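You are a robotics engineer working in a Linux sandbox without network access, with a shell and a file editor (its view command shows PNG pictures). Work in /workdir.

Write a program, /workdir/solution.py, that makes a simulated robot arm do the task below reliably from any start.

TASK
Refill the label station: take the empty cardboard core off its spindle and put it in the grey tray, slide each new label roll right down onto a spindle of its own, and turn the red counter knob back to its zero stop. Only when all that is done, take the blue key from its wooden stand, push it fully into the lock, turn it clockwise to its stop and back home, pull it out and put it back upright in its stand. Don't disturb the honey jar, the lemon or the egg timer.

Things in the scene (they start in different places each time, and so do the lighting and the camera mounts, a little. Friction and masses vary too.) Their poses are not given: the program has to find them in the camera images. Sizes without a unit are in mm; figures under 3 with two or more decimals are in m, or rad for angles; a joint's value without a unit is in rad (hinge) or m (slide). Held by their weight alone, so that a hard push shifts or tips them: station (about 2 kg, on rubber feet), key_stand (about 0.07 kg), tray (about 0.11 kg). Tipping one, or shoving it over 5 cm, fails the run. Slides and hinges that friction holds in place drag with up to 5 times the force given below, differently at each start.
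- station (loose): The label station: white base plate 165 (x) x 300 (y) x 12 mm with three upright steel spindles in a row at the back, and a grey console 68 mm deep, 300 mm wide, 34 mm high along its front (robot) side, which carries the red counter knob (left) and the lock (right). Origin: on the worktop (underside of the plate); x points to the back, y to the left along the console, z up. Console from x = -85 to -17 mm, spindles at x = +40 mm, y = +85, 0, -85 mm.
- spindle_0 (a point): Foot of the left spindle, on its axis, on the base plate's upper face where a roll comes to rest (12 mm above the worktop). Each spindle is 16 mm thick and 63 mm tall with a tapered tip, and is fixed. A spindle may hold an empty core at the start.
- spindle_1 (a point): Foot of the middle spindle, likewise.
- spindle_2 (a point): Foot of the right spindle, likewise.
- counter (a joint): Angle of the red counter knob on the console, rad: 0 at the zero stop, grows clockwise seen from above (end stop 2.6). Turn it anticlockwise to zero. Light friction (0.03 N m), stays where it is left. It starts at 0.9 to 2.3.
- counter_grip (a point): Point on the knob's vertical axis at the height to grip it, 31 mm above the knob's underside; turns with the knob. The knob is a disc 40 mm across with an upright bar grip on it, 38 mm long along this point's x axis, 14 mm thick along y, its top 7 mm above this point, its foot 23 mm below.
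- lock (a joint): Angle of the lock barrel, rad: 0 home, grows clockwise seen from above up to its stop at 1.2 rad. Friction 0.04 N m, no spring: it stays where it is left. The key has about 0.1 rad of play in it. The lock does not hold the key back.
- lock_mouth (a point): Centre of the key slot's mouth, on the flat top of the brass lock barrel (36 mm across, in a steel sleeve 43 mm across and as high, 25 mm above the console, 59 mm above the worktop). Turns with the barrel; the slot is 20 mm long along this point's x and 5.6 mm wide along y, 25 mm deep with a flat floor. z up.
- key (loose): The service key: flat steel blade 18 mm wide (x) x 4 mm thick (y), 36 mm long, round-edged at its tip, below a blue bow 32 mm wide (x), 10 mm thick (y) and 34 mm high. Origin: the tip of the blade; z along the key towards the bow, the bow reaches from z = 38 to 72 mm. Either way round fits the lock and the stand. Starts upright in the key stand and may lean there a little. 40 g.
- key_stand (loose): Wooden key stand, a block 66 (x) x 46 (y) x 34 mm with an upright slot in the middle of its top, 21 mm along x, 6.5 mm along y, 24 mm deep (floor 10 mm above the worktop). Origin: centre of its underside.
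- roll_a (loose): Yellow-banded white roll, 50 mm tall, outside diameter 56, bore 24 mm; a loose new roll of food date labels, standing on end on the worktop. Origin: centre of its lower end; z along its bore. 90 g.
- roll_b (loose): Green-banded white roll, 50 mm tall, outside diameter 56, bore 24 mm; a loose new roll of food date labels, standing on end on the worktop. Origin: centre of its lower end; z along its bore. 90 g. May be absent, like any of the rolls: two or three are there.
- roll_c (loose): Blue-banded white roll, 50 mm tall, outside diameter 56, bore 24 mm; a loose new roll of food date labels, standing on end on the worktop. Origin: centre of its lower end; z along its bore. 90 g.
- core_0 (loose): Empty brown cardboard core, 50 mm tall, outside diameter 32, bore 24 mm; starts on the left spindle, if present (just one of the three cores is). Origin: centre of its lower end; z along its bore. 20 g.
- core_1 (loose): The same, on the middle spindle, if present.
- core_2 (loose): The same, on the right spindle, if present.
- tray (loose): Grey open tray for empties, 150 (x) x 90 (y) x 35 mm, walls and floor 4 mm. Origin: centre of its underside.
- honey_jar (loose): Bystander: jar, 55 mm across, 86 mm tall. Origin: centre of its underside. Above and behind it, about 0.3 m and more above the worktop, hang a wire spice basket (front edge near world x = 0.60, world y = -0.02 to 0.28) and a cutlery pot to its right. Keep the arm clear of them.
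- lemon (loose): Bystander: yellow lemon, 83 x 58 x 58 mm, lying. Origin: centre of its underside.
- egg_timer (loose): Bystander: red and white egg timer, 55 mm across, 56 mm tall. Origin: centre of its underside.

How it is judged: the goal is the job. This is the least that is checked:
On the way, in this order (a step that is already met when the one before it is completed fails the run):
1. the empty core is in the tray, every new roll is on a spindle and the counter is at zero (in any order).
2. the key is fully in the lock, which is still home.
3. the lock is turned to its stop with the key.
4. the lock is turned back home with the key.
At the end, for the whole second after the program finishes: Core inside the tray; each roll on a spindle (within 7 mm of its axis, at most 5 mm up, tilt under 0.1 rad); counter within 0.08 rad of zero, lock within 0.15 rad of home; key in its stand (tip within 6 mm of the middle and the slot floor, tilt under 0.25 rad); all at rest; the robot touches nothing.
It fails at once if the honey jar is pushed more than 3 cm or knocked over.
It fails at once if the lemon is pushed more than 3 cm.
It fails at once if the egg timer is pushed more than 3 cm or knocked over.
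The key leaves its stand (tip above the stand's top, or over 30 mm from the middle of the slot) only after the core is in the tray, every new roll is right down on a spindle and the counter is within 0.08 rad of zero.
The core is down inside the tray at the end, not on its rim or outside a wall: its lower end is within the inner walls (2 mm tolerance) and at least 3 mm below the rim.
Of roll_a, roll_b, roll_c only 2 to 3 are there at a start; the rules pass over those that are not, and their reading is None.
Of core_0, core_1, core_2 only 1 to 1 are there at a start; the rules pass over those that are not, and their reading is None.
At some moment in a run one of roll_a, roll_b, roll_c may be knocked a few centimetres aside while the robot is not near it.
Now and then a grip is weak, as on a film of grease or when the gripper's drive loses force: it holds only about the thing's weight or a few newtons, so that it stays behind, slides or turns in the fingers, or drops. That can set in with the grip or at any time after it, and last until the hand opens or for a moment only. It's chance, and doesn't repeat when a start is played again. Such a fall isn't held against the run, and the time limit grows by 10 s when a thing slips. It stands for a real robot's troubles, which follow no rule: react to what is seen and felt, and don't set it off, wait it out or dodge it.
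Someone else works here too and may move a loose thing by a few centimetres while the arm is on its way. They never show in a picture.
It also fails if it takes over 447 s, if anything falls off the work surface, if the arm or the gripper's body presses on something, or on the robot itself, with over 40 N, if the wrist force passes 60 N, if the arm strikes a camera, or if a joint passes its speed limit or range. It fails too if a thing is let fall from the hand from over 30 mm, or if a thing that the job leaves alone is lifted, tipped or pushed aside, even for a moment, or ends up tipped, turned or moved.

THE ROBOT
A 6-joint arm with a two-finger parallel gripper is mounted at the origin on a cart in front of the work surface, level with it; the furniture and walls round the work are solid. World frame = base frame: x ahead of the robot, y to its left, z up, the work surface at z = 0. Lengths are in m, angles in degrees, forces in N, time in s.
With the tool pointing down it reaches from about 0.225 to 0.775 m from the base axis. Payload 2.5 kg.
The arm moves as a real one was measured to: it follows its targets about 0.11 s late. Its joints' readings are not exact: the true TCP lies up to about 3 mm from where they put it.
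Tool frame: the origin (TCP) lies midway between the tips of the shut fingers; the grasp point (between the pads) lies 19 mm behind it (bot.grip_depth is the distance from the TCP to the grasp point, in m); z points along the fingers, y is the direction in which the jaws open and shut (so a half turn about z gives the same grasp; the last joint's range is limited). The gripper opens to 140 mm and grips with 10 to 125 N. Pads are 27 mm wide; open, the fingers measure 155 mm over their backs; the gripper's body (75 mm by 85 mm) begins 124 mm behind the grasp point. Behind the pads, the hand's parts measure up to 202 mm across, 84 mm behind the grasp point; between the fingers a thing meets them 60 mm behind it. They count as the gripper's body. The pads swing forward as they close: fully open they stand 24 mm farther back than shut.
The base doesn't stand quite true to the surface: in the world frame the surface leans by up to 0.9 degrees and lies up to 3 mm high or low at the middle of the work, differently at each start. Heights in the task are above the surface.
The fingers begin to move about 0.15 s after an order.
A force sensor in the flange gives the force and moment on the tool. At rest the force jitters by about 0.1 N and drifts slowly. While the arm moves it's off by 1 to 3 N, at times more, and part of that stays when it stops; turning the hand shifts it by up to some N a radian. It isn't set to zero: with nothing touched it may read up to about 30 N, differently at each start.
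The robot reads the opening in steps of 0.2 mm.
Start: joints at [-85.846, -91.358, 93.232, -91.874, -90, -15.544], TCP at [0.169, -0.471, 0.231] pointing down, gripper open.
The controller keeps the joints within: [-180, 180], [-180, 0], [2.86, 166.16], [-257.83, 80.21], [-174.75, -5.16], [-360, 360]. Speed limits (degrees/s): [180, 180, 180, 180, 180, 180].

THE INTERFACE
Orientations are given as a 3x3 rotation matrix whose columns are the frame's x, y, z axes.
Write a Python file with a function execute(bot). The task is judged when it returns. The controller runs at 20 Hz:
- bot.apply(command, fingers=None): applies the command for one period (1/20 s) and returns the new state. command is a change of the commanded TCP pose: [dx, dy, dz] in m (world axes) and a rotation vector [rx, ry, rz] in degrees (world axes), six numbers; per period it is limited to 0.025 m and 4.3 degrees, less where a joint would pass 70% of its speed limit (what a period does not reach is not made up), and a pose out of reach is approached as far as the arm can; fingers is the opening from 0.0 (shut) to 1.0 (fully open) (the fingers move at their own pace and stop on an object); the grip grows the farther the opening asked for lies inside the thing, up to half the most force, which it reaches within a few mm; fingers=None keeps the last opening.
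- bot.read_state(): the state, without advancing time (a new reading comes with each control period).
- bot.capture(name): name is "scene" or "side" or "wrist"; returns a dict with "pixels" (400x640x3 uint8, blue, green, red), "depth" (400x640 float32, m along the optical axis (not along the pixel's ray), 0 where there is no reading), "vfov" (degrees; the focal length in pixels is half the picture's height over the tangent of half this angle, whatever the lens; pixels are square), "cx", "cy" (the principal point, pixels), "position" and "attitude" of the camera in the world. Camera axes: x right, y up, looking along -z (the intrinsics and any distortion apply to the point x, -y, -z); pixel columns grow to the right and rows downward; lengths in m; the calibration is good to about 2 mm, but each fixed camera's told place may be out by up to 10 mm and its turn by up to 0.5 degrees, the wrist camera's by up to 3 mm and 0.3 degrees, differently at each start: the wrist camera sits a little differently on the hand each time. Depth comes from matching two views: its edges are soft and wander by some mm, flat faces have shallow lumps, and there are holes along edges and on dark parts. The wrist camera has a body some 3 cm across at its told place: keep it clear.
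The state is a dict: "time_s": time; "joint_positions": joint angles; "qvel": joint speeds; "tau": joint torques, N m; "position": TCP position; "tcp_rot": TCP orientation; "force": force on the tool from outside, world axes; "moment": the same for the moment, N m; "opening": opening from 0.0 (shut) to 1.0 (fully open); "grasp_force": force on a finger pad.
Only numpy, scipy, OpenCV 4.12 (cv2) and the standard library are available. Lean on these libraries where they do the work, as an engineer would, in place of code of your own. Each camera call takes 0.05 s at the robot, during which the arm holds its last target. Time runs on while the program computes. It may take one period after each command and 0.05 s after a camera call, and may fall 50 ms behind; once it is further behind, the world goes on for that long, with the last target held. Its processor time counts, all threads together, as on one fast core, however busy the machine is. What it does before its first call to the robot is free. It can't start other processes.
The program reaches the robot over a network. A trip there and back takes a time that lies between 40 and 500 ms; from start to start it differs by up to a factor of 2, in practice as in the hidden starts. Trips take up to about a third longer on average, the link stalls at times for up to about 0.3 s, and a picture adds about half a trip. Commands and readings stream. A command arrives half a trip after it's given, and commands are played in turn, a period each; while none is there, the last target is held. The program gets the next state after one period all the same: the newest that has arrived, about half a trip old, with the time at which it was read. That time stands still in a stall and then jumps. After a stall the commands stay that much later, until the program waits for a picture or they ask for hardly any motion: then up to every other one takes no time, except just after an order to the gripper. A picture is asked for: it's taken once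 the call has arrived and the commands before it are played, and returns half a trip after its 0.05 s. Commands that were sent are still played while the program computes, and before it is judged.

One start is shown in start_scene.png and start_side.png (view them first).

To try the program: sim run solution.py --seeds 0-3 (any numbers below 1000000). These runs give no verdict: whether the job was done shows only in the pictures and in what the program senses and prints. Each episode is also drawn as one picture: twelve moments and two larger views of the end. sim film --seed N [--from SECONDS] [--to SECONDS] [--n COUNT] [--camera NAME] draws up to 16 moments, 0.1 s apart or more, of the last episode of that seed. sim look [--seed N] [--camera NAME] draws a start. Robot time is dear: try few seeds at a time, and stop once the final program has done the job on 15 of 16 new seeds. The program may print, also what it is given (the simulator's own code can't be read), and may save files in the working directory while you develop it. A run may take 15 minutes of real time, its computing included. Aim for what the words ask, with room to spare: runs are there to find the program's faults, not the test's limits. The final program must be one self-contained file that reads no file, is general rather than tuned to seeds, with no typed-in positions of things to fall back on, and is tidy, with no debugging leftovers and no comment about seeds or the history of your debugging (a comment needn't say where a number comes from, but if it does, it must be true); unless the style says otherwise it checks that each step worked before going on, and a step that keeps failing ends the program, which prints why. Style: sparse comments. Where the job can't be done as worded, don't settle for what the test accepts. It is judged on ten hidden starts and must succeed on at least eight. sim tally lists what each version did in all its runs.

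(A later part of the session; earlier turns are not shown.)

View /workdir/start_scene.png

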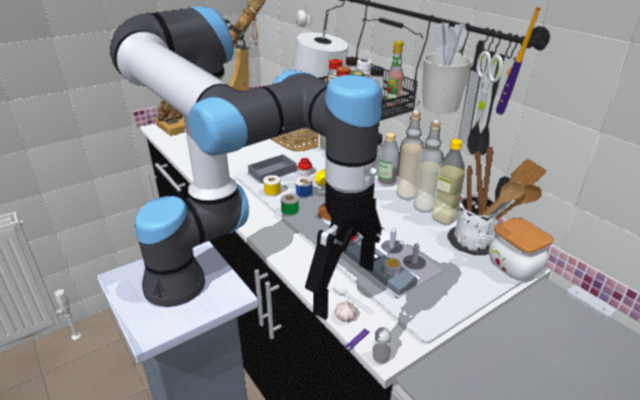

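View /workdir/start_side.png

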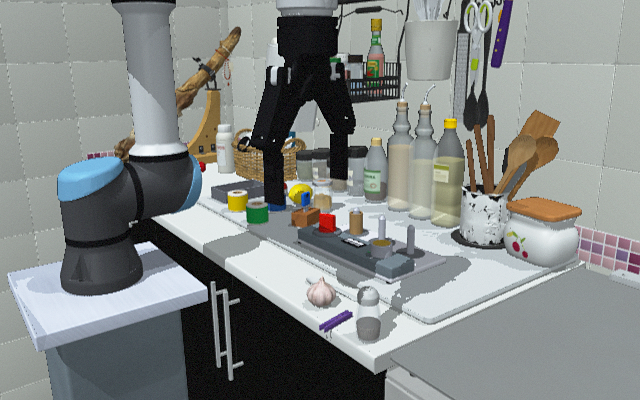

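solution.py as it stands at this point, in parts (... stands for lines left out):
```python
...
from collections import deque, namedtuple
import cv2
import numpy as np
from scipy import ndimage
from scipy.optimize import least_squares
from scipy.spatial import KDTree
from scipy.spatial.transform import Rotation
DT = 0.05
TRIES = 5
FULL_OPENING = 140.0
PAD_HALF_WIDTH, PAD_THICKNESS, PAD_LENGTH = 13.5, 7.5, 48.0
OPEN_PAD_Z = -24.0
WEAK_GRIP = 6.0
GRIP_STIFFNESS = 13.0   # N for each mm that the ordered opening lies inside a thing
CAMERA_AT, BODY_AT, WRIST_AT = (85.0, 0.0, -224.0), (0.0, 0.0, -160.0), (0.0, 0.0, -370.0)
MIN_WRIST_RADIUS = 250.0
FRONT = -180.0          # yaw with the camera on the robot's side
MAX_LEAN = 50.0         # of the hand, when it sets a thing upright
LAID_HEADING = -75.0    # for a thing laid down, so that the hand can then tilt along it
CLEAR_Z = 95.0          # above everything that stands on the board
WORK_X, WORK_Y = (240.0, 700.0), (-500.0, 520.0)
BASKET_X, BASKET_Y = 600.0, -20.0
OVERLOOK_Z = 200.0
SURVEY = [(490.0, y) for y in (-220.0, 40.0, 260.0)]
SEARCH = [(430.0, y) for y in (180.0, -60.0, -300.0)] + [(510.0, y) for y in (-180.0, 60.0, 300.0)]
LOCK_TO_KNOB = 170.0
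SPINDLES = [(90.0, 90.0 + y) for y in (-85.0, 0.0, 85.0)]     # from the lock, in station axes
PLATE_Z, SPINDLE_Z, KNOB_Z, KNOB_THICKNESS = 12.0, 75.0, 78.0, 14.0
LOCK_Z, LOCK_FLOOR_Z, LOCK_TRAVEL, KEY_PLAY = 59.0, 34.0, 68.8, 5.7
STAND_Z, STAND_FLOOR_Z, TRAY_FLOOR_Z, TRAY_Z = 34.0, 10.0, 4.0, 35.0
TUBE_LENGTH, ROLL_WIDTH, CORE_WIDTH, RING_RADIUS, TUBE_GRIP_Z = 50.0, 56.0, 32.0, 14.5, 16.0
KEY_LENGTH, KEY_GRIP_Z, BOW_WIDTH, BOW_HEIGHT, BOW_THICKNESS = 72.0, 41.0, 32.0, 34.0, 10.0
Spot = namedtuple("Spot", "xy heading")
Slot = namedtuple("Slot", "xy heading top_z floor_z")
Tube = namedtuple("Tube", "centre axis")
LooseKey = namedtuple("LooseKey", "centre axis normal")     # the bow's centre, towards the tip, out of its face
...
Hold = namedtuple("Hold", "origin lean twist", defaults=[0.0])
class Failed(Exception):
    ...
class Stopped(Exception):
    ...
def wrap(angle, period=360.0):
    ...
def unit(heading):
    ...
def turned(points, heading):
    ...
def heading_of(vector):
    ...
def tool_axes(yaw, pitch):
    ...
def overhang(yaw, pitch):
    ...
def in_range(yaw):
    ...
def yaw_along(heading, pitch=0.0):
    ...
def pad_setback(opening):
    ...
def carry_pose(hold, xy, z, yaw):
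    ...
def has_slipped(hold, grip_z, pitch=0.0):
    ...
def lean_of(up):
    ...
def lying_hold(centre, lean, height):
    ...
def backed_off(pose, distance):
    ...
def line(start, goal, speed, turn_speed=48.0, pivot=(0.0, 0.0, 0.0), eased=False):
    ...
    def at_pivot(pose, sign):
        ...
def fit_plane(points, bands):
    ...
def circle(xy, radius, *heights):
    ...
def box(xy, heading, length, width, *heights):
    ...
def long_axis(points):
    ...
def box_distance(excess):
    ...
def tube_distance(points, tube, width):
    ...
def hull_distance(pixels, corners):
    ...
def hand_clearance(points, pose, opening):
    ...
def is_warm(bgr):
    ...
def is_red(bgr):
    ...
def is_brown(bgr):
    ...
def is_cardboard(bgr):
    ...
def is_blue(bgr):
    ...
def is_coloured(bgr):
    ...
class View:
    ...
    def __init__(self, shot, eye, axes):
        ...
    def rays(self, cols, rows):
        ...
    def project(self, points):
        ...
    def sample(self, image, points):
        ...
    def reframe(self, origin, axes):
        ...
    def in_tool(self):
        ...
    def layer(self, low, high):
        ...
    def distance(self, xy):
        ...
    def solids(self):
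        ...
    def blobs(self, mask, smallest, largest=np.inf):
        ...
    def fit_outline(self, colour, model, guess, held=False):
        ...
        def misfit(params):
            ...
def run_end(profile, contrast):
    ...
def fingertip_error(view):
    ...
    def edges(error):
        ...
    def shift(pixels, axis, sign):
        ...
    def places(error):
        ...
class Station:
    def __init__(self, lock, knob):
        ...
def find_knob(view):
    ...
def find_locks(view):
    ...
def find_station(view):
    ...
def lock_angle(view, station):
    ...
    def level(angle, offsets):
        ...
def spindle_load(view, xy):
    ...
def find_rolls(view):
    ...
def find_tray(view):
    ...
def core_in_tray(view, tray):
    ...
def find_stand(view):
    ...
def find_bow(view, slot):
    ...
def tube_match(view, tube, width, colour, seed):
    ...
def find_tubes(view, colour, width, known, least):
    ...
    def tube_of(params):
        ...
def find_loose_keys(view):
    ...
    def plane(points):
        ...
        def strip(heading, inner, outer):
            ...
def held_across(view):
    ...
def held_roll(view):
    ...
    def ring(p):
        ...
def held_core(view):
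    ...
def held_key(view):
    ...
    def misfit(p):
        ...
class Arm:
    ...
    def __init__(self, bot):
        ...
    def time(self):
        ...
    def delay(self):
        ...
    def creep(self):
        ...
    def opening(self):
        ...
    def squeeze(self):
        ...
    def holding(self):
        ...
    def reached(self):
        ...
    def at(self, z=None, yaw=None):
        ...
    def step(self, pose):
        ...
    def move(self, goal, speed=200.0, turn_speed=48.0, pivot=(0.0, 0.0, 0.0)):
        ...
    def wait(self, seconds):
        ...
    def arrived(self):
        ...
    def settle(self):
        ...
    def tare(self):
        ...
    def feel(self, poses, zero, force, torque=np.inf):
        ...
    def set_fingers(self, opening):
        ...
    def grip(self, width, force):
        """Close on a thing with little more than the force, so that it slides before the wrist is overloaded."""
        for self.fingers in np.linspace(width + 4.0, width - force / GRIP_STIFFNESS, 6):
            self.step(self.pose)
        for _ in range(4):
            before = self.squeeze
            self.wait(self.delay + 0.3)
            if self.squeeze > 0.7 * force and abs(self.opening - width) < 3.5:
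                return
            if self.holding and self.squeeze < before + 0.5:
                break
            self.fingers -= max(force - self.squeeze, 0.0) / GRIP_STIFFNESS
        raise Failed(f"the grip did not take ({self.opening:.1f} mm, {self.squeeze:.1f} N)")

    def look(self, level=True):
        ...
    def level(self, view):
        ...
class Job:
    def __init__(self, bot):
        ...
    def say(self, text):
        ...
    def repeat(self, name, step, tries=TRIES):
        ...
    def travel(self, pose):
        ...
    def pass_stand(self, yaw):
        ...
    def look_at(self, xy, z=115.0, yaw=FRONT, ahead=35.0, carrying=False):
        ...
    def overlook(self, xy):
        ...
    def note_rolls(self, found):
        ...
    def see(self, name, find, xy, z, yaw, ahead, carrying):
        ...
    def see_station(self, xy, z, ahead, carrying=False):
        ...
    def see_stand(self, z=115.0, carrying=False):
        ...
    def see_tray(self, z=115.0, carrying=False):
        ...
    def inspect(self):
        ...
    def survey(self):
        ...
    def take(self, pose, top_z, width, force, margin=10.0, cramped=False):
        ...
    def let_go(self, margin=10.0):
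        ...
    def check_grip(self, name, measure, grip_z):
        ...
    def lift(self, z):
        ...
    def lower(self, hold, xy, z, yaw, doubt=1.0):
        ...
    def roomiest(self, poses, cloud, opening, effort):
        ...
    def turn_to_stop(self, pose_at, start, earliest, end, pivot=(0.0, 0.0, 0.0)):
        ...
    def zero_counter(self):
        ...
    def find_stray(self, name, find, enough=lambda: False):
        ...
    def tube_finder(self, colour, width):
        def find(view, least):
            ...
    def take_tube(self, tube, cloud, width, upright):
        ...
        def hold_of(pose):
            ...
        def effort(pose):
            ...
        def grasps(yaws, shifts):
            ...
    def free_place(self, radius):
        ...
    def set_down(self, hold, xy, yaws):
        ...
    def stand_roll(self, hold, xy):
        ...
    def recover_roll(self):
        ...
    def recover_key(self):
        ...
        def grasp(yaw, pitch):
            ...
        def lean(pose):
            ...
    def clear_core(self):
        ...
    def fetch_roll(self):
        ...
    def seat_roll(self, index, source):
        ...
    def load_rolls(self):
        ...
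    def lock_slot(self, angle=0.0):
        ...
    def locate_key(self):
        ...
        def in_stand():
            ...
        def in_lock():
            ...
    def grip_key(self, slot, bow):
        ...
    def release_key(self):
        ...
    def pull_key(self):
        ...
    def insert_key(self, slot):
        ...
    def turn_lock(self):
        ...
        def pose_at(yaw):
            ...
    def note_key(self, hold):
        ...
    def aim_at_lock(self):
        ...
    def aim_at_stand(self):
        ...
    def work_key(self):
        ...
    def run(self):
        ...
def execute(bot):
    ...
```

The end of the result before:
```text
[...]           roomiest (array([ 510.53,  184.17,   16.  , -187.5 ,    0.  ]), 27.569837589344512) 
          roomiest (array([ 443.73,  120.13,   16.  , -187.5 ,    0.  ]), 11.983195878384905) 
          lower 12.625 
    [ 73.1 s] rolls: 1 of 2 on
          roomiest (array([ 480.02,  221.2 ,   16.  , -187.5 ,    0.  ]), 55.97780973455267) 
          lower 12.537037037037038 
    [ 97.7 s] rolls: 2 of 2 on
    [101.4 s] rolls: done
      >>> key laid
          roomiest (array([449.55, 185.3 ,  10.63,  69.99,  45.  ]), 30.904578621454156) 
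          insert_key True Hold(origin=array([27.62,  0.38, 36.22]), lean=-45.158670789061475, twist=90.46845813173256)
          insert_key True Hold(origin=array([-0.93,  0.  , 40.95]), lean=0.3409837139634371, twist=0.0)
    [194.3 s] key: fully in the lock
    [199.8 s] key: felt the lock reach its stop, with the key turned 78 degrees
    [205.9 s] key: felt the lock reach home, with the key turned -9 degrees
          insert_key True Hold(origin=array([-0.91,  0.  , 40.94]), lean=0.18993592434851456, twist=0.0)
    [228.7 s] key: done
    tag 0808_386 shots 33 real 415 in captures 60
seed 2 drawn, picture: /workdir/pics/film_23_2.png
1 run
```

```bash
cd /workdir; python3 - <<'E'
s=open('solution.py').read()
def rep(a,b,n=1):
    global s
    assert s.count(a)==n,(a,s.count(a))
    s=s.replace(a,b)
rep('''        for _ in range(4):
            before = self.squeeze
            self.wait(self.delay + 0.3)
            if self.squeeze > 0.7 * force and abs(self.opening - width) < 3.5:
                return
            if self.holding and self.squeeze < before + 0.5:
                break
''','''        before = 0.0
        for _ in range(4):
            self.wait(self.delay + 0.3)
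            if self.squeeze > 0.6 * force and abs(self.opening - width) < 3.5:
                return
            if before > 1.0 and self.squeeze < before + 0.5:
                break
            before = self.squeeze
''')
open('solution.py','w').write(s)
E
sed -n '1,/^class View/p' solution.py; sed -n '/# The counter/,/# The core/p' solution.py; awk 'length>120{print FILENAME": "FNR": "length}' solution.py; wc -l solution.py
```

```text
"""Refill the label station, zero its counter and work the lock with the key.

Lengths are in mm and angles in degrees, in a frame levelled to the work surface.
A hand pose is (x, y, z, yaw, pitch): yaw is the heading of the tool's x axis, the side
the wrist camera is on, and pitch turns the hand about the direction the jaws move in.
"""
from collections import deque, namedtuple

import cv2
import numpy as np
from scipy import ndimage
from scipy.optimize import least_squares
from scipy.spatial import KDTree
from scipy.spatial.transform import Rotation

DT = 0.05
TRIES = 5

FULL_OPENING = 140.0
PAD_HALF_WIDTH, PAD_THICKNESS, PAD_LENGTH = 13.5, 7.5, 48.0
OPEN_PAD_Z = -24.0
WEAK_GRIP = 6.0
GRIP_STIFFNESS = 13.0   # N for each mm that the ordered opening lies inside a thing
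CAMERA_AT, BODY_AT, WRIST_AT = (85.0, 0.0, -224.0), (0.0, 0.0, -160.0), (0.0, 0.0, -370.0)
MIN_WRIST_RADIUS = 250.0

FRONT = -180.0          # yaw with the camera on the robot's side
MAX_LEAN = 50.0         # of the hand, when it sets a thing upright
LAID_HEADING = -75.0    # for a thing laid down, so that the hand can then tilt along it
CLEAR_Z = 95.0          # above everything that stands on the board
WORK_X, WORK_Y = (240.0, 700.0), (-500.0, 520.0)
BASKET_X, BASKET_Y = 600.0, -20.0
OVERLOOK_Z = 200.0
SURVEY = [(490.0, y) for y in (-220.0, 40.0, 260.0)]
SEARCH = [(430.0, y) for y in (180.0, -60.0, -300.0)] + [(510.0, y) for y in (-180.0, 60.0, 300.0)]

LOCK_TO_KNOB = 170.0
SPINDLES = [(90.0, 90.0 + y) for y in (-85.0, 0.0, 85.0)]     # from the lock, in station axes
PLATE_Z, SPINDLE_Z, KNOB_Z, KNOB_THICKNESS = 12.0, 75.0, 78.0, 14.0
LOCK_Z, LOCK_FLOOR_Z, LOCK_TRAVEL, KEY_PLAY = 59.0, 34.0, 68.8, 5.7
STAND_Z, STAND_FLOOR_Z, TRAY_FLOOR_Z, TRAY_Z = 34.0, 10.0, 4.0, 35.0
TUBE_LENGTH, ROLL_WIDTH, CORE_WIDTH, RING_RADIUS, TUBE_GRIP_Z = 50.0, 56.0, 32.0, 14.5, 16.0
KEY_LENGTH, KEY_GRIP_Z, BOW_WIDTH, BOW_HEIGHT, BOW_THICKNESS = 72.0, 41.0, 32.0, 34.0, 10.0

Spot = namedtuple("Spot", "xy heading")
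Slot = namedtuple("Slot", "xy heading top_z floor_z")
Tube = namedtuple("Tube", "centre axis")
LooseKey = namedtuple("LooseKey", "centre axis normal")     # the bow's centre, towards the tip, out of its face
# A held thing: its lower end in the tool frame, the pitch that rights it, and its heading then less the yaw.
Hold = namedtuple("Hold", "origin lean twist", defaults=[0.0])


class Failed(Exception):
    """A step did not work, and may be tried again."""


class Stopped(Exception):
    """The job can't go on."""


# Geometry

def wrap(angle, period=360.0):
    return (angle + period / 2) % period - period / 2


def unit(heading):
    return np.array([np.cos(np.radians(heading)), np.sin(np.radians(heading))])


def turned(points, heading):
    c, s = unit(heading)
    return np.asarray(points, float) @ np.array([[c, s], [-s, c]])


def heading_of(vector):
    return np.degrees(np.arctan2(vector[1], vector[0]))


def tool_axes(yaw, pitch):
    return Rotation.from_euler("ZXY", [yaw, 180.0, pitch], degrees=True).as_matrix()


def overhang(yaw, pitch):
    """How far the upper part of the hand stands out beyond the TCP, away from the robot."""
    row = tool_axes(yaw, pitch)[0]
    return max(row @ CAMERA_AT + 20.0, row @ BODY_AT + 50.0, row @ WRIST_AT + 50.0)


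def in_range(yaw):
    """The same yaw within the last joint's reach."""
    return wrap(yaw + 90.0) - 90.0


def yaw_along(heading, pitch=0.0):
    """Of the two yaws along a line, the one that keeps the hand farther from the things at the back."""
    yaw = FRONT + wrap(heading - FRONT, 180.0)
    other = in_range(yaw + 180.0)
    return other if overhang(other, pitch) < overhang(yaw, pitch) - 10.0 else yaw


def pad_setback(opening):
    """How far the fingertips stand behind the TCP."""
    return -OPEN_PAD_Z * (opening / FULL_OPENING) ** 2.4


def carry_pose(hold, xy, z, yaw):
    """The hand pose that puts a held thing upright with its lower end at xy, z."""
    return np.r_[np.r_[xy, z] - tool_axes(yaw, hold.lean) @ hold.origin, yaw, hold.lean]


def has_slipped(hold, grip_z, pitch=0.0):
    return hold is None or abs(hold.origin[2] - grip_z) > 3.5 or abs(hold.lean - pitch) > 5.0


def lean_of(up):
    """The pitch that brings a direction of the tool frame upright."""
    return heading_of((-up[2], up[0]))


def lying_hold(centre, lean, height):
    """The hold that lays a thing on its side, with the point `centre` of the tool frame `height` above the board."""
    pitch = wrap(lean + 90.0, 180.0)
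    return Hold(centre - height * tool_axes(0.0, pitch)[2], pitch)


def backed_off(pose, distance):
    return np.r_[pose[:3] - distance * tool_axes(*pose[3:])[:, 2], pose[3:]]


def line(start, goal, speed, turn_speed=48.0, pivot=(0.0, 0.0, 0.0), eased=False):
    """Poses, a period apart, that take the tool's point `pivot` straight from start to goal."""
    def at_pivot(pose, sign):
        return np.r_[pose[:3] + sign * tool_axes(*pose[3:]) @ pivot, pose[3:]]

    start = at_pivot(start, 1)
    change = at_pivot(goal, 1) - start
    length, angle = np.linalg.norm(change[:3]), np.linalg.norm(change[3:])
    seconds = max(length / speed, angle / turn_speed, eased * np.sqrt((length + 2 * angle) / 160.0))
    shares = np.linspace(0, 1, int(seconds / DT) + 2)[1:]
    if eased:
        shares = shares ** 2 * (3 - 2 * shares)
    return [at_pivot(start + change * share, -1) for share in shares]


def fit_plane(points, bands):
    """z = a x + b y + c through the points that lie within narrowing bands of it."""
    if len(points) < 300:
        return None
    rows = np.c_[points[:, :2], np.ones(len(points))]
    plane = np.array([0.0, 0.0, np.median(points[:, 2])])
    for band in bands:
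        near = np.abs(rows @ plane - points[:, 2]) < band
        if near.sum() < 100:
            return None
        plane = np.linalg.lstsq(rows[near], points[near, 2], rcond=None)[0]
    return plane


def circle(xy, radius, *heights):
    ring = xy + radius * unit(np.arange(0.0, 360.0, 10.0)).T
    return np.vstack([np.c_[ring, np.full(len(ring), z)] for z in heights])


def box(xy, heading, length, width, *heights):
    corners = xy + turned([(a * length / 2, b * width / 2) for a in (-1, 1) for b in (-1, 1)], heading)
    return np.vstack([np.c_[corners, np.full(4, z)] for z in heights])


def long_axis(points):
    """Middle and direction of a long patch of points."""
    heading = heading_of(np.linalg.eigh(np.cov(points[:, :2].T))[1][:, 1])
    middle = np.percentile(turned(points[:, :2], -heading), (3, 97), axis=0).mean(0)
    return Spot(turned(middle, heading), heading)


def box_distance(excess):
    """Signed distance to a box, from each coordinate's excess over the box's half size."""
    return np.linalg.norm(np.maximum(excess, 0), axis=-1) + np.minimum(excess.max(-1), 0)


def tube_distance(points, tube, width):
    along = (points - tube.centre) @ tube.axis
    radial = np.linalg.norm(points - tube.centre - along[..., None] * tube.axis, axis=-1)
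    return box_distance(np.stack([radial - width / 2, np.abs(along) - TUBE_LENGTH / 2], -1))


def hull_distance(pixels, corners):
    """Signed distance of pixels outside the convex hull of the corners."""
    hull = corners[cv2.convexHull(corners.astype(np.float32), returnPoints=False).ravel()]
    edges = np.roll(hull, -1, axis=0) - hull
    normals = np.c_[edges[:, 1], -edges[:, 0]] / (np.linalg.norm(edges, axis=1)[:, None] + 1e-9)
    return (pixels @ normals.T - (hull * normals).sum(1)).max(1)


def hand_clearance(points, pose, opening):
    """Gap between the hand in a pose and the points, the things at the back and the arm's own shoulder."""
    axes = tool_axes(*pose[3:])
    x, y, z = ((points - pose[:3]) @ axes).T
    z, side = z + pad_setback(opening), np.abs(y) - opening / 2
    pads = np.c_[np.abs(x) - PAD_HALF_WIDTH, np.abs(side - PAD_THICKNESS / 2) - PAD_THICKNESS / 2, z]
    knuckles = np.c_[np.abs(x) - 16.0, side - 22.0, z + PAD_LENGTH]
    links = np.c_[np.abs(x) - 22.0, side - 38.0, z + PAD_LENGTH + 14.0]
    body = np.c_[np.abs(x - 30.0) - 70.0, np.abs(y) - 50.0, z + 140.0]
    gaps = np.min([box_distance(part) for part in (pads, knuckles, links, body)], axis=0)
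    wrist = pose[:3] + axes @ WRIST_AT
    back = BASKET_X if max(pose[1], wrist[1]) > BASKET_Y - 80.0 else WORK_X[1]
    return min(np.partition(np.r_[gaps, [np.inf] * 3], 2)[2], back - pose[0] - overhang(*pose[3:]),
               np.hypot(*wrist[:2]) - MIN_WRIST_RADIUS)


# Vision. The colour tests are ratios, so that they hold in shadow and glare.

def is_warm(bgr):
    return bgr[..., 0] + 4 < 0.78 * bgr[..., 2]


def is_red(bgr):
    return is_warm(bgr) & (bgr[..., 1] - bgr[..., 0] < 0.17 * (bgr[..., 2] - bgr[..., 0]))


def is_brown(bgr):
    """Wood, cardboard and brass."""
    return is_warm(bgr) & ~is_red(bgr)


def is_cardboard(bgr):
    return is_brown(bgr) & (bgr[..., 1] - bgr[..., 0] < 0.7 * (bgr[..., 2] - bgr[..., 0]))


def is_blue(bgr):
    return bgr[..., 2] + 8 < 0.66 * bgr[..., 0]


def is_coloured(bgr):
    return (bgr.min(-1) + 8 < 0.7 * bgr.max(-1)) & ~is_red(bgr)


class View:
    # The counter

    def zero_counter(self):
        self.inspect()
        station = self.station
        self.take(np.r_[station.knob, KNOB_Z - 23.0, station.yaw - station.counter, 0.0], KNOB_Z, KNOB_THICKNESS, 25.0)
        hit = self.turn_to_stop(lambda yaw: self.arm.at(yaw=yaw), station.yaw - 4.0, station.yaw - 2.0, station.yaw + 6.0)
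        self.let_go(16.0)
        if not hit:
            raise Failed("the zero stop was not felt")
        return True

    # Things that were dropped

    def find_stray(self, name, find, enough=lambda: False):
        """Search the board for a dropped thing and look at it closely. The thing, and the points round it."""
        for xy in SEARCH:
            wide = self.overlook(xy)
            if xy == SEARCH[0]:
                self.ground = wide.solids()
            if enough():
                return None, None
            for guess in find(wide, 0.7):
                view = self.look_at(guess.centre[:2], max(115.0, guess.centre[2] + 70.0), ahead=60.0)
                for thing in find(view, 0.82):
                    if np.linalg.norm(thing.centre - guess.centre) < 60:
                        far = wide.solids()
                        far = far[np.linalg.norm(far - thing.centre, axis=1) > 45]
                        return thing, np.vstack([view.solids(), far])
        raise Failed(f"can't find the {name}")

    def tube_finder(self, colour, width):
        def find(view, least):
            known = [self.station.lock, self.stand.xy, *find_rolls(view)]
            known += [xy for xy, load in zip(self.station.spindles, self.loads) if load == "roll"]
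            return find_tubes(view, colour, width, known, least)
        return find

    def take_tube(self, tube, cloud, width, upright):
        """Grip a tube however it lies; if it is to be set upright, where possible with the hand tilted half way."""
        axis = tube.axis * (1 if tube.axis[2] >= 0 else -1)
        tilt, heading = np.degrees(np.arccos(axis[2])), heading_of(axis)
        cloud = cloud[tube_distance(cloud, tube, width) > 4.0]

        def hold_of(pose):
            axes = tool_axes(*pose[3:])
            up = axis @ axes * (1 if axis @ axes[:, 2] < 0 else -1)
            return Hold((tube.centre - pose[:3]) @ axes - up * TUBE_LENGTH / 2, lean_of(up) if abs(up[1]) < 0.5 else 90.0)

        def effort(pose):
            lean = abs(hold_of(pose).lean) if upright else 0.0
            off_centre = np.linalg.norm(backed_off(pose, 7.0)[:3] - tube.centre)
            return 0.03 * (abs(pose[4]) + lean) + 6.0 * (lean > MAX_LEAN) + 0.2 * off_centre + 0.005 * abs(pose[3] - FRONT)

        def grasps(yaws, shifts):
            return [backed_off(np.r_[tube.centre + shift * axis, in_range(yaw), pitch], -7.0)
                    for yaw in yaws for pitch in np.arange(-45.0, 46.0, 7.5) for shift in shifts]

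        across = grasps(range(0, 360, 20), [0]) if tilt < 12 else grasps([heading, heading + 180], [-12, 0, 12])
        by_ends = grasps([heading - 90, heading + 90], [0])
        for poses, span in [(across, width), (by_ends, TUBE_LENGTH)][:1 + (tilt > 75)]:
            pose, gap = self.roomiest(poses, cloud, span + 12.0, effort)
            if gap > 1.0:
                top_z = tube.centre[2] + axis[2] * TUBE_LENGTH / 2 + np.sin(np.radians(tilt)) * width / 2
                self.take(pose, top_z + abs(np.sin(np.radians(pose[4]))) * PAD_HALF_WIDTH, span, 15.0, 6.0, gap < 8.0)
                return hold_of(pose)
        raise Failed("there is no room for the fingers")

    def free_place(self, radius):
        """A place with room round it on the board, near where the rolls stood."""
        ground = self.ground
        on_board = np.abs(ground[:, 2]) < 3.5
        places = ground[on_board & (ground[:, 0] < BASKET_X - 100.0)][::12, :2]
        places = places[np.linalg.norm(places - self.roll_area, axis=1) < 130.0]
        room = KDTree(ground[~on_board, :2]).query(places, k=[3])[0].ravel()
        if not (room > radius + 3.0).any():
            raise Failed("there is no free place on the board")
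        return places[np.argmax(np.minimum(room, radius + 25.0) - 0.05 * np.linalg.norm(places - self.roll_area, axis=1))]

    def set_down(self, hold, xy, yaws):
        """Put the thing in the hand on the board, with one of the yaws."""
        arm = self.arm
        self.lift(CLEAR_Z + 45.0)
        pose, _ = self.roomiest([carry_pose(hold, xy, 0.0, yaw) for yaw in yaws], self.ground[self.ground[:, 2] > 3.5],
                                  arm.opening + 10.0, lambda p: 0.01 * abs(p[3] - arm.pose[3]))
        self.travel(carry_pose(hold, xy, 35.0, pose[3]))
        self.lower(hold, xy, 1.5, pose[3], doubt=5.0)
        self.let_go()

    def stand_roll(self, hold, xy):
        self.set_down(hold, xy, [yaw_along(heading, hold.lean) for heading in np.arange(-90.0, 90.0, 15.0)])
        self.rolls.append(xy)

    def recover_roll(self):
        """Stand a dropped roll up, or failing that lay it where there is room to."""
        tube, cloud = self.find_stray("roll", self.tube_finder(is_coloured, ROLL_WIDTH),
                                      lambda: self.loads.count("roll") + len(self.rolls) >= self.roll_count)
        if tube is None:
            return
        place = self.free_place(ROLL_WIDTH / 2 + 5.0)
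        hold, pose = self.take_tube(tube, cloud, ROLL_WIDTH, upright=True), self.arm.pose
        if abs(hold.lean) <= MAX_LEAN:
            self.stand_roll(hold, place)
        else:
            centre = (tube.centre - pose[:3]) @ tool_axes(*pose[3:])
            yaw = yaw_along(pose[3] + LAID_HEADING - heading_of(tube.axis))
            self.set_down(lying_hold(centre, hold.lean, ROLL_WIDTH / 2), place, [yaw])
        if "other" in self.loads:
            self.inspect()

    def recover_key(self):
        """Put a dropped key back in its stand with the hand tilted, or failing that lay it where there is room to."""
        arm = self.arm
        key, cloud = self.find_stray("key", lambda view, least: find_loose_keys(view))
        heading, middle = heading_of(key.axis), key.centre + (KEY_LENGTH - BOW_HEIGHT) / 2 * key.axis
        x, y, z = ((cloud - middle) @ np.c_[key.axis, np.cross(key.normal, key.axis), key.normal]).T
        cloud = cloud[(z > -3.0) & ((np.abs(x) > KEY_LENGTH / 2 + 3) | (np.abs(y) > BOW_WIDTH / 2 + 3) | (z > 8.0))]

        def grasp(yaw, pitch):
            """With the pads' lowest corners just above what the bow lies on."""
            corner = np.clip(pitch / 10.0, -1, 1) * PAD_HALF_WIDTH * tool_axes(yaw, pitch)[:, 0]
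            return np.r_[key.centre - 4.0 * key.normal + corner, in_range(yaw), pitch]

        def lean(pose):
            return lean_of(-key.axis @ tool_axes(*pose[3:]))

        poses = [grasp(heading, pitch) for pitch in (-15, 0, 15, 30, 45)] + [grasp(heading + 180, p) for p in (-15, 0, 15)]
        pose, gap = self.roomiest(poses, cloud, BOW_WIDTH + 12.0, lambda p: 0.03 * abs(p[4]) + 6 * (abs(lean(p)) > MAX_LEAN))
        if gap < 1.0 or abs(np.cross(key.normal, key.axis)[2]) > 0.4:
            raise Failed("the key lies where the fingers can't get at it")
        place = self.free_place(KEY_LENGTH / 2)
        self.take(pose, pose[2] + 12.0, BOW_WIDTH, 22.0, 6.0, cramped=True)
        if abs(lean(pose)) > MAX_LEAN:
            hold = lying_hold((middle - pose[:3]) @ tool_axes(*pose[3:]), lean(pose), BOW_THICKNESS / 2)
            self.set_down(hold, place, [in_range(pose[3] + LAID_HEADING - heading)])
            return
        self.lift(CLEAR_Z + 50.0)
        self.hold = Hold(np.array([0.0, 0.0, KEY_GRIP_Z]), lean(pose), 90.0)
        self.travel(np.r_[self.stand.xy, arm.pose[2], yaw_along(self.stand.heading + 90.0, lean(pose)), lean(pose)])

    # The core
solution.py: 420: 127
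solution.py: 614: 122
solution.py: 988: 122
solution.py: 1029: 122
solution.py: 1034: 123
solution.py: 1059: 122
solution.py: 1108: 123
solution.py: 1109: 125
solution.py: 1372: 121
1394 solution.py
```

```bash
cd /workdir && wc solution.py && sed -n 1,480p solution.py
```

```bash
cd /workdir && sed -n 480,950p solution.py
```

```bash
cd /workdir && sed -n 950,1400p solution.py
```

```text
 1394  7650 64294 solution.py
"""Refill the label station, zero its counter and work the lock with the key.

Lengths are in mm and angles in degrees, in a frame levelled to the work surface.
A hand pose is (x, y, z, yaw, pitch): yaw is the heading of the tool's x axis, the side
the wrist camera is on, and pitch turns the hand about the direction the jaws move in.
"""
from collections import deque, namedtuple

import cv2
import numpy as np
from scipy import ndimage
from scipy.optimize import least_squares
from scipy.spatial import KDTree
from scipy.spatial.transform import Rotation

DT = 0.05
TRIES = 5

FULL_OPENING = 140.0
PAD_HALF_WIDTH, PAD_THICKNESS, PAD_LENGTH = 13.5, 7.5, 48.0
OPEN_PAD_Z = -24.0
WEAK_GRIP = 6.0
GRIP_STIFFNESS = 13.0   # N for each mm that the ordered opening lies inside a thing
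CAMERA_AT, BODY_AT, WRIST_AT = (85.0, 0.0, -224.0), (0.0, 0.0, -160.0), (0.0, 0.0, -370.0)
MIN_WRIST_RADIUS = 250.0

FRONT = -180.0          # yaw with the camera on the robot's side
MAX_LEAN = 50.0         # of the hand, when it sets a thing upright
LAID_HEADING = -75.0    # for a thing laid down, so that the hand can then tilt along it
CLEAR_Z = 95.0          # above everything that stands on the board
WORK_X, WORK_Y = (240.0, 700.0), (-500.0, 520.0)
BASKET_X, BASKET_Y = 600.0, -20.0
OVERLOOK_Z = 200.0
SURVEY = [(490.0, y) for y in (-220.0, 40.0, 260.0)]
SEARCH = [(430.0, y) for y in (180.0, -60.0, -300.0)] + [(510.0, y) for y in (-180.0, 60.0, 300.0)]

LOCK_TO_KNOB = 170.0
SPINDLES = [(90.0, 90.0 + y) for y in (-85.0, 0.0, 85.0)]     # from the lock, in station axes
PLATE_Z, SPINDLE_Z, KNOB_Z, KNOB_THICKNESS = 12.0, 75.0, 78.0, 14.0
LOCK_Z, LOCK_FLOOR_Z, LOCK_TRAVEL, KEY_PLAY = 59.0, 34.0, 68.8, 5.7
STAND_Z, STAND_FLOOR_Z, TRAY_FLOOR_Z, TRAY_Z = 34.0, 10.0, 4.0, 35.0
TUBE_LENGTH, ROLL_WIDTH, CORE_WIDTH, RING_RADIUS, TUBE_GRIP_Z = 50.0, 56.0, 32.0, 14.5, 16.0
KEY_LENGTH, KEY_GRIP_Z, BOW_WIDTH, BOW_HEIGHT, BOW_THICKNESS = 72.0, 41.0, 32.0, 34.0, 10.0

Spot = namedtuple("Spot", "xy heading")
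Slot = namedtuple("Slot", "xy heading top_z floor_z")
Tube = namedtuple("Tube", "centre axis")
LooseKey = namedtuple("LooseKey", "centre axis normal")     # the bow's centre, towards the tip, out of its face
# A held thing: its lower end in the tool frame, the pitch that rights it, and its heading then less the yaw.
Hold = namedtuple("Hold", "origin lean twist", defaults=[0.0])


class Failed(Exception):
    """A step did not work, and may be tried again."""


class Stopped(Exception):
    """The job can't go on."""


# Geometry

def wrap(angle, period=360.0):
    return (angle + period / 2) % period - period / 2


def unit(heading):
    return np.array([np.cos(np.radians(heading)), np.sin(np.radians(heading))])


def turned(points, heading):
    c, s = unit(heading)
    return np.asarray(points, float) @ np.array([[c, s], [-s, c]])


def heading_of(vector):
    return np.degrees(np.arctan2(vector[1], vector[0]))


def tool_axes(yaw, pitch):
    return Rotation.from_euler("ZXY", [yaw, 180.0, pitch], degrees=True).as_matrix()


def overhang(yaw, pitch):
    """How far the upper part of the hand stands out beyond the TCP, away from the robot."""
    row = tool_axes(yaw, pitch)[0]
    return max(row @ CAMERA_AT + 20.0, row @ BODY_AT + 50.0, row @ WRIST_AT + 50.0)


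def in_range(yaw):
    """The same yaw within the last joint's reach."""
    return wrap(yaw + 90.0) - 90.0


def yaw_along(heading, pitch=0.0):
    """Of the two yaws along a line, the one that keeps the hand farther from the things at the back."""
    yaw = FRONT + wrap(heading - FRONT, 180.0)
    other = in_range(yaw + 180.0)
    return other if overhang(other, pitch) < overhang(yaw, pitch) - 10.0 else yaw


def pad_setback(opening):
    """How far the fingertips stand behind the TCP."""
    return -OPEN_PAD_Z * (opening / FULL_OPENING) ** 2.4


def carry_pose(hold, xy, z, yaw):
    """The hand pose that puts a held thing upright with its lower end at xy, z."""
    return np.r_[np.r_[xy, z] - tool_axes(yaw, hold.lean) @ hold.origin, yaw, hold.lean]


def has_slipped(hold, grip_z, pitch=0.0):
    return hold is None or abs(hold.origin[2] - grip_z) > 3.5 or abs(hold.lean - pitch) > 5.0


def lean_of(up):
    """The pitch that brings a direction of the tool frame upright."""
    return heading_of((-up[2], up[0]))


def lying_hold(centre, lean, height):
    """The hold that lays a thing on its side, with the point `centre` of the tool frame `height` above the board."""
    pitch = wrap(lean + 90.0, 180.0)
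    return Hold(centre - height * tool_axes(0.0, pitch)[2], pitch)


def backed_off(pose, distance):
    return np.r_[pose[:3] - distance * tool_axes(*pose[3:])[:, 2], pose[3:]]


def line(start, goal, speed, turn_speed=48.0, pivot=(0.0, 0.0, 0.0), eased=False):
    """Poses, a period apart, that take the tool's point `pivot` straight from start to goal."""
    def at_pivot(pose, sign):
        return np.r_[pose[:3] + sign * tool_axes(*pose[3:]) @ pivot, pose[3:]]

    start = at_pivot(start, 1)
    change = at_pivot(goal, 1) - start
    length, angle = np.linalg.norm(change[:3]), np.linalg.norm(change[3:])
    seconds = max(length / speed, angle / turn_speed, eased * np.sqrt((length + 2 * angle) / 160.0))
    shares = np.linspace(0, 1, int(seconds / DT) + 2)[1:]
    if eased:
        shares = shares ** 2 * (3 - 2 * shares)
    return [at_pivot(start + change * share, -1) for share in shares]


def fit_plane(points, bands):
    """z = a x + b y + c through the points that lie within narrowing bands of it."""
    if len(points) < 300:
        return None
    rows = np.c_[points[:, :2], np.ones(len(points))]
    plane = np.array([0.0, 0.0, np.median(points[:, 2])])
    for band in bands:
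        near = np.abs(rows @ plane - points[:, 2]) < band
        if near.sum() < 100:
            return None
        plane = np.linalg.lstsq(rows[near], points[near, 2], rcond=None)[0]
    return plane


def circle(xy, radius, *heights):
    ring = xy + radius * unit(np.arange(0.0, 360.0, 10.0)).T
    return np.vstack([np.c_[ring, np.full(len(ring), z)] for z in heights])


def box(xy, heading, length, width, *heights):
    corners = xy + turned([(a * length / 2, b * width / 2) for a in (-1, 1) for b in (-1, 1)], heading)
    return np.vstack([np.c_[corners, np.full(4, z)] for z in heights])


def long_axis(points):
    """Middle and direction of a long patch of points."""
    heading = heading_of(np.linalg.eigh(np.cov(points[:, :2].T))[1][:, 1])
    middle = np.percentile(turned(points[:, :2], -heading), (3, 97), axis=0).mean(0)
    return Spot(turned(middle, heading), heading)


def box_distance(excess):
    """Signed distance to a box, from each coordinate's excess over the box's half size."""
    return np.linalg.norm(np.maximum(excess, 0), axis=-1) + np.minimum(excess.max(-1), 0)


def tube_distance(points, tube, width):
    along = (points - tube.centre) @ tube.axis
    radial = np.linalg.norm(points - tube.centre - along[..., None] * tube.axis, axis=-1)
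    return box_distance(np.stack([radial - width / 2, np.abs(along) - TUBE_LENGTH / 2], -1))


def hull_distance(pixels, corners):
    """Signed distance of pixels outside the convex hull of the corners."""
    hull = corners[cv2.convexHull(corners.astype(np.float32), returnPoints=False).ravel()]
    edges = np.roll(hull, -1, axis=0) - hull
    normals = np.c_[edges[:, 1], -edges[:, 0]] / (np.linalg.norm(edges, axis=1)[:, None] + 1e-9)
    return (pixels @ normals.T - (hull * normals).sum(1)).max(1)


def hand_clearance(points, pose, opening):
    """Gap between the hand in a pose and the points, the things at the back and the arm's own shoulder."""
    axes = tool_axes(*pose[3:])
    x, y, z = ((points - pose[:3]) @ axes).T
    z, side = z + pad_setback(opening), np.abs(y) - opening / 2
    pads = np.c_[np.abs(x) - PAD_HALF_WIDTH, np.abs(side - PAD_THICKNESS / 2) - PAD_THICKNESS / 2, z]
    knuckles = np.c_[np.abs(x) - 16.0, side - 22.0, z + PAD_LENGTH]
    links = np.c_[np.abs(x) - 22.0, side - 38.0, z + PAD_LENGTH + 14.0]
    body = np.c_[np.abs(x - 30.0) - 70.0, np.abs(y) - 50.0, z + 140.0]
    gaps = np.min([box_distance(part) for part in (pads, knuckles, links, body)], axis=0)
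    wrist = pose[:3] + axes @ WRIST_AT
    back = BASKET_X if max(pose[1], wrist[1]) > BASKET_Y - 80.0 else WORK_X[1]
    return min(np.partition(np.r_[gaps, [np.inf] * 3], 2)[2], back - pose[0] - overhang(*pose[3:]),
               np.hypot(*wrist[:2]) - MIN_WRIST_RADIUS)


# Vision. The colour tests are ratios, so that they hold in shadow and glare.

def is_warm(bgr):
    return bgr[..., 0] + 4 < 0.78 * bgr[..., 2]


def is_red(bgr):
    return is_warm(bgr) & (bgr[..., 1] - bgr[..., 0] < 0.17 * (bgr[..., 2] - bgr[..., 0]))


def is_brown(bgr):
    """Wood, cardboard and brass."""
    return is_warm(bgr) & ~is_red(bgr)


def is_cardboard(bgr):
    return is_brown(bgr) & (bgr[..., 1] - bgr[..., 0] < 0.7 * (bgr[..., 2] - bgr[..., 0]))


def is_blue(bgr):
    return bgr[..., 2] + 8 < 0.66 * bgr[..., 0]


def is_coloured(bgr):
    return (bgr.min(-1) + 8 < 0.7 * bgr.max(-1)) & ~is_red(bgr)


class View:
    """A wrist picture with a point for each pixel; in the tool frame at first."""

    def __init__(self, shot, eye, axes):
        self.bgr = shot["pixels"].astype(np.float32)
        self.eye, self.axes = eye, axes
        self.tcp, self.tool = np.zeros(3), np.eye(3)
        self.centre = np.array([shot["cx"], shot["cy"]])
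        depth = cv2.medianBlur(shot["depth"] * 1000.0, 3)
        self.focal = depth.shape[0] / 2 / np.tan(np.radians(shot["vfov"]) / 2)
        rows, cols = np.indices(depth.shape)
        self.xyz = eye + self.rays(cols, rows) * depth[..., None]
        self.area = (depth / self.focal) ** 2
        self.valid = depth > 0
        self.flat = self.valid & (cv2.morphologyEx(depth, cv2.MORPH_GRADIENT, np.ones((3, 3))) < 4.0)
        near = cv2.morphologyEx((self.xyz[..., 2] < 3.0).astype(np.uint8), cv2.MORPH_OPEN, np.ones((7, 7)))
        self.hand = cv2.dilate(near, np.ones((9, 9))) > 0

    def rays(self, cols, rows):
        x, y = (cols - self.centre[0]) / self.focal, (self.centre[1] - rows) / self.focal
        return np.stack([x, y, -np.ones_like(x)], -1) @ self.axes.T

    def project(self, points):
        local = (points - self.eye) @ self.axes
        return self.centre + self.focal * local[..., :2] / local[..., 2:] * (-1, 1)

    def sample(self, image, points):
        return ndimage.map_coordinates(image, self.project(points).T[::-1], order=1)

    def reframe(self, origin, axes):
        self.xyz, self.eye, self.tcp = ((p - origin) @ axes for p in (self.xyz, self.eye, self.tcp))
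        self.axes, self.tool = axes.T @ self.axes, axes.T @ self.tool

    def in_tool(self):
        return (self.xyz - self.tcp) @ self.tool

    def layer(self, low, high):
        x, y, z = np.moveaxis(self.xyz, -1, 0)
        return (self.valid & ~self.hand & (z > low) & (z < high)
                & (x > WORK_X[0]) & (x < WORK_X[1]) & (y > WORK_Y[0]) & (y < WORK_Y[1]))

    def distance(self, xy):
        return np.hypot(self.xyz[..., 0] - xy[0], self.xyz[..., 1] - xy[1])

    def solids(self):
        """A thinned cloud without the false points that trail behind edges."""
        return self.xyz[::2, ::2][(self.flat & self.layer(-25, 200))[::2, ::2]]

    def blobs(self, mask, smallest, largest=np.inf):
        """Points of each connected patch with an area in the given range (mm^2), largest first."""
        count, labels = cv2.connectedComponents(mask.astype(np.uint8))
        areas = np.bincount(labels[mask], self.area[mask], count)
        return [self.xyz[labels == i] for i in np.argsort(-areas) if smallest < areas[i] < largest]

    def fit_outline(self, colour, model, guess, held=False):
        """Fit the outline of a convex model to a coloured patch; None if too little of it matches."""
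        zoom, corners = 3, self.project(model(np.asarray(guess, float)))
        low = np.maximum(corners.min(0).astype(int) - 10, 0)
        high = np.minimum(corners.max(0).astype(int) + 11, self.bgr.shape[1::-1])
        if (high - low < 12).any():
            return None
        window = self.bgr[low[1]:high[1], low[0]:high[0]]
        patch = colour(cv2.resize(window, None, fx=zoom, fy=zoom)).astype(np.uint8)
        contours = cv2.findContours(patch, cv2.RETR_EXTERNAL, cv2.CHAIN_APPROX_NONE)[0]
        if not contours:
            return None
        edge = (np.vstack(contours)[::2, 0] + 0.5) / zoom - 0.5 + low
        col, row = np.round(edge).astype(int).T
        keep = ((edge > low + 0.5) & (edge < high - 1.5)).all(1) & (np.abs(hull_distance(edge, corners)) < 8)
        edge = edge[keep & (held | ~self.hand[row, col])]
        if len(edge) < 30:
            return None

        def misfit(params):
            return hull_distance(edge, self.project(model(params[:-1]))) - params[-1]

        fit = np.r_[guess, 0.0]
        for scale in (1.5, 0.5):
            fit = least_squares(lambda p: np.r_[misfit(p), p[-1]], fit, loss="cauchy",
                                f_scale=scale, max_nfev=25, xtol=1e-5).x
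        matched = (np.abs(misfit(fit)) < 1.2).sum() * 2 / zoom
        perimeter = cv2.arcLength(cv2.convexHull(corners.astype(np.float32)), True)
        return fit[:-1] if matched > 0.4 * perimeter and abs(fit[-1]) < 2.0 else None


def run_end(profile, contrast):
    """Sub-pixel index at which the even run that a profile starts with ends; None if that is unclear."""
    first = int(np.argmax(np.abs(profile - np.median(profile[:3])) > contrast / 2))
    if not 2 < first < len(profile) - 2:
        return None
    inside, outside = profile[first - 3], profile[first + 2]
    if abs(outside - inside) < contrast:
        return None
    return first + 1.5 - ((profile[first - 1:first + 2] - inside) / (outside - inside)).sum()


def fingertip_error(view):
    """Where a view in the tool frame puts the wide open fingertips, less where they are."""
    grey, reach = view.bgr.mean(2), np.arange(-10, 11)

    def edges(error):
        """Pixels along each pad's inner edge, and along both pads' front edges."""
        tips = [(side, error + (0.0, side * FULL_OPENING / 2, OPEN_PAD_Z)) for side in (-1, 1)]
        inner = [tip + np.outer(np.linspace(-7, 7, 15), (1, 0, 0)) for _, tip in tips]
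        front = [tip + (PAD_HALF_WIDTH, side * y, 0) for side, tip in tips for y in np.linspace(2, 5, 5)]
        return [view.project(np.array(points)) for points in (*inner, front)]

    def shift(pixels, axis, sign):
        found = []
        for pixel in pixels:
            col, row = np.round(pixel).astype(int)
            end = run_end(grey[row + sign * reach, col] if axis else grey[row, col + sign * reach], 30.0)
            if end is not None:
                found.append((col, row)[axis] + sign * (end + reach[0]) - pixel[axis])
        return np.median(found) if len(found) > 3 else np.nan

    def places(error):
        return np.array([pixels[:, axis].mean() for pixels, axis in zip(edges(error), (0, 0, 1))])

    error = np.zeros(3)
    for _ in range(3):
        shifts = np.array([shift(*scan) for scan in zip(edges(error), (0, 0, 1), (1, -1, -1))])
        target = places(error) + np.nan_to_num(shifts)
        error = least_squares(lambda e: places(e) - target, error).x
    return error if (np.abs(shifts) < 0.5).all() and np.linalg.norm(error) < 9.0 else None


class Station:
    def __init__(self, lock, knob):
        self.lock, self.knob = lock, knob.xy
        self.middle = (lock + knob.xy) / 2
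        self.heading = heading_of(knob.xy - lock) - 90.0
        self.yaw = yaw_along(self.heading)
        self.counter = wrap(self.heading - knob.heading - 70.0, 180.0) + 70.0
        self.spindles = lock + turned(SPINDLES, self.heading)


def find_knob(view):
    for top in view.blobs(view.layer(KNOB_Z - 4, KNOB_Z + 4) & is_red(view.bgr), 200, 800):
        bar = long_axis(top)
        xy = view.fit_outline(is_red, lambda p: circle(p, 20.0, 41.0, 48.0), bar.xy)
        if xy is not None:
            return Spot(xy, bar.heading)
    return None


def find_locks(view):
    tops = view.blobs(view.layer(LOCK_Z - 2.5, LOCK_Z + 2.5) & is_brown(view.bgr), 550, 1250)
    fits = [view.fit_outline(is_brown, lambda p: circle(p, 18.0, LOCK_Z), top[:, :2].mean(0)) for top in tops]
    return [xy for xy in fits if xy is not None]


def find_station(view):
    knob = find_knob(view)
    for lock in find_locks(view) if knob else []:
        if abs(np.linalg.norm(knob.xy - lock) - LOCK_TO_KNOB) < 4:
            return Station(lock, knob)
    return None


def lock_angle(view, station):
    """Clockwise from home: the direction in which a dark line through the barrel stands out most."""
    shade = np.log(view.bgr[..., 2] + 1)

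    def level(angle, offsets):
        grid = [(a, side * b) for a in range(-9, 10) for b in offsets for side in (-1, 1)]
        points = station.lock + turned(grid, station.heading - angle)
        return view.sample(shade, np.c_[points, np.full(len(points), LOCK_Z)]).mean()

    return max(np.arange(-6.0, 76.0), key=lambda angle: level(angle, (3.3, 4.0)) - level(angle, (1.6, 2.3)))


def spindle_load(view, xy):
    """What a spindle carries: "roll" (right down), "core", "other" or None."""
    radius, tall = view.distance(xy), view.layer(PLATE_Z + 25, 135)
    ring = tall & view.flat & (radius > 20) & (radius < 27)
    if view.area[ring].sum() > 300:
        heights = np.percentile(view.xyz[ring][:, 2], (20, 80))
        return "roll" if np.abs(heights - PLATE_Z - TUBE_LENGTH).max() < 3.0 else "other"
    if view.area[tall & (radius < 21) & is_brown(view.bgr)].sum() > 120:
        return "core"
    return "other" if view.area[view.flat & view.layer(PLATE_Z + 6, 135) & (radius > 13) & (radius < 30)].sum() > 200 else None


def find_rolls(view):
    """Centres of the rolls that stand on the board, by the cardboard ring in their tops."""
    found = []
    top = view.layer(TUBE_LENGTH - 3, TUBE_LENGTH + 3)
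    for ring in view.blobs(view.layer(TUBE_LENGTH - 10, TUBE_LENGTH + 3) & is_brown(view.bgr), 80, 800):
        guess, radius = cv2.minEnclosingCircle(ring[:, :2].astype(np.float32))
        if 11 < radius < 20:
            xy = view.fit_outline(is_brown, lambda p: circle(p, RING_RADIUS, TUBE_LENGTH), guess)
            if xy is not None and all(np.linalg.norm(xy - other) > 20 for other in found):
                if view.area[top & (np.abs(view.distance(xy) - 22) < 5)].sum() > 700:
                    found.append(xy)
    return found


def find_tray(view):
    floor = cv2.morphologyEx(view.layer(2.0, 6.5).astype(np.uint8), cv2.MORPH_CLOSE, np.ones((3, 3)))
    floor = cv2.morphologyEx(floor, cv2.MORPH_OPEN, np.ones((9, 9))) > 0
    for points in view.blobs(floor & view.layer(0, 9), 4000, 14000):
        xy, (a, b), angle = cv2.minAreaRect(points[:, :2].astype(np.float32))
        if 95 < max(a, b) < 155 and 55 < min(a, b) < 95:
            return Spot(np.array(xy), angle if a > b else angle + 90.0)
    return None


def core_in_tray(view, tray):
    """True if the core stands or lies on the tray's floor."""
    for points in view.blobs(view.layer(TRAY_FLOOR_Z + 2, 90) & is_brown(view.bgr), 150):
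        if (np.abs(turned(points[:, :2] - tray.xy, -tray.heading)) < (78, 48)).all(1).mean() > 0.9:
            top_z = np.percentile(points[:, 2], 95)
            rim = cv2.minAreaRect(points[points[:, 2] > top_z - 3.5, :2].astype(np.float32))[1]
            if top_z < TRAY_FLOOR_Z + CORE_WIDTH + 2.5 or top_z < TRAY_FLOOR_Z + TUBE_LENGTH + 2.5 and min(rim) > 24:
                return True
    return False


def find_stand(view):
    for top in view.blobs(view.layer(STAND_Z - 2.5, STAND_Z + 2.5) & is_brown(view.bgr), 1200, 3400):
        xy, (a, b), angle = cv2.minAreaRect(top[:, :2].astype(np.float32))
        fit = view.fit_outline(is_brown, lambda p: box(p[:2], p[2], 66.0, 46.0, 0.0, STAND_Z),
                               (*xy, angle if a > b else angle + 90.0))
        if fit is not None:
            return Slot(fit[:2], fit[2], STAND_Z, STAND_FLOOR_Z)
    return None


def find_bow(view, slot):
    """Middle and direction of the top of the key's bow, if the key stands right down in the slot."""
    top_z = slot.floor_z + KEY_LENGTH
    blue = is_blue(view.bgr) & (view.distance(slot.xy) < 32) & view.layer(top_z - 4, top_z + 25)
    for top in view.blobs(blue, 100):
        if abs(np.percentile(top[:, 2], 90) - top_z) < 3:
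            return long_axis(top)
    return None


def tube_match(view, tube, width, colour, seed):
    """How well a tube explains its part of the picture and the coloured seed it was fitted to, 0 to 1."""
    frame = Rotation.align_vectors([tube.axis], [[0, 0, 1]])[0]
```

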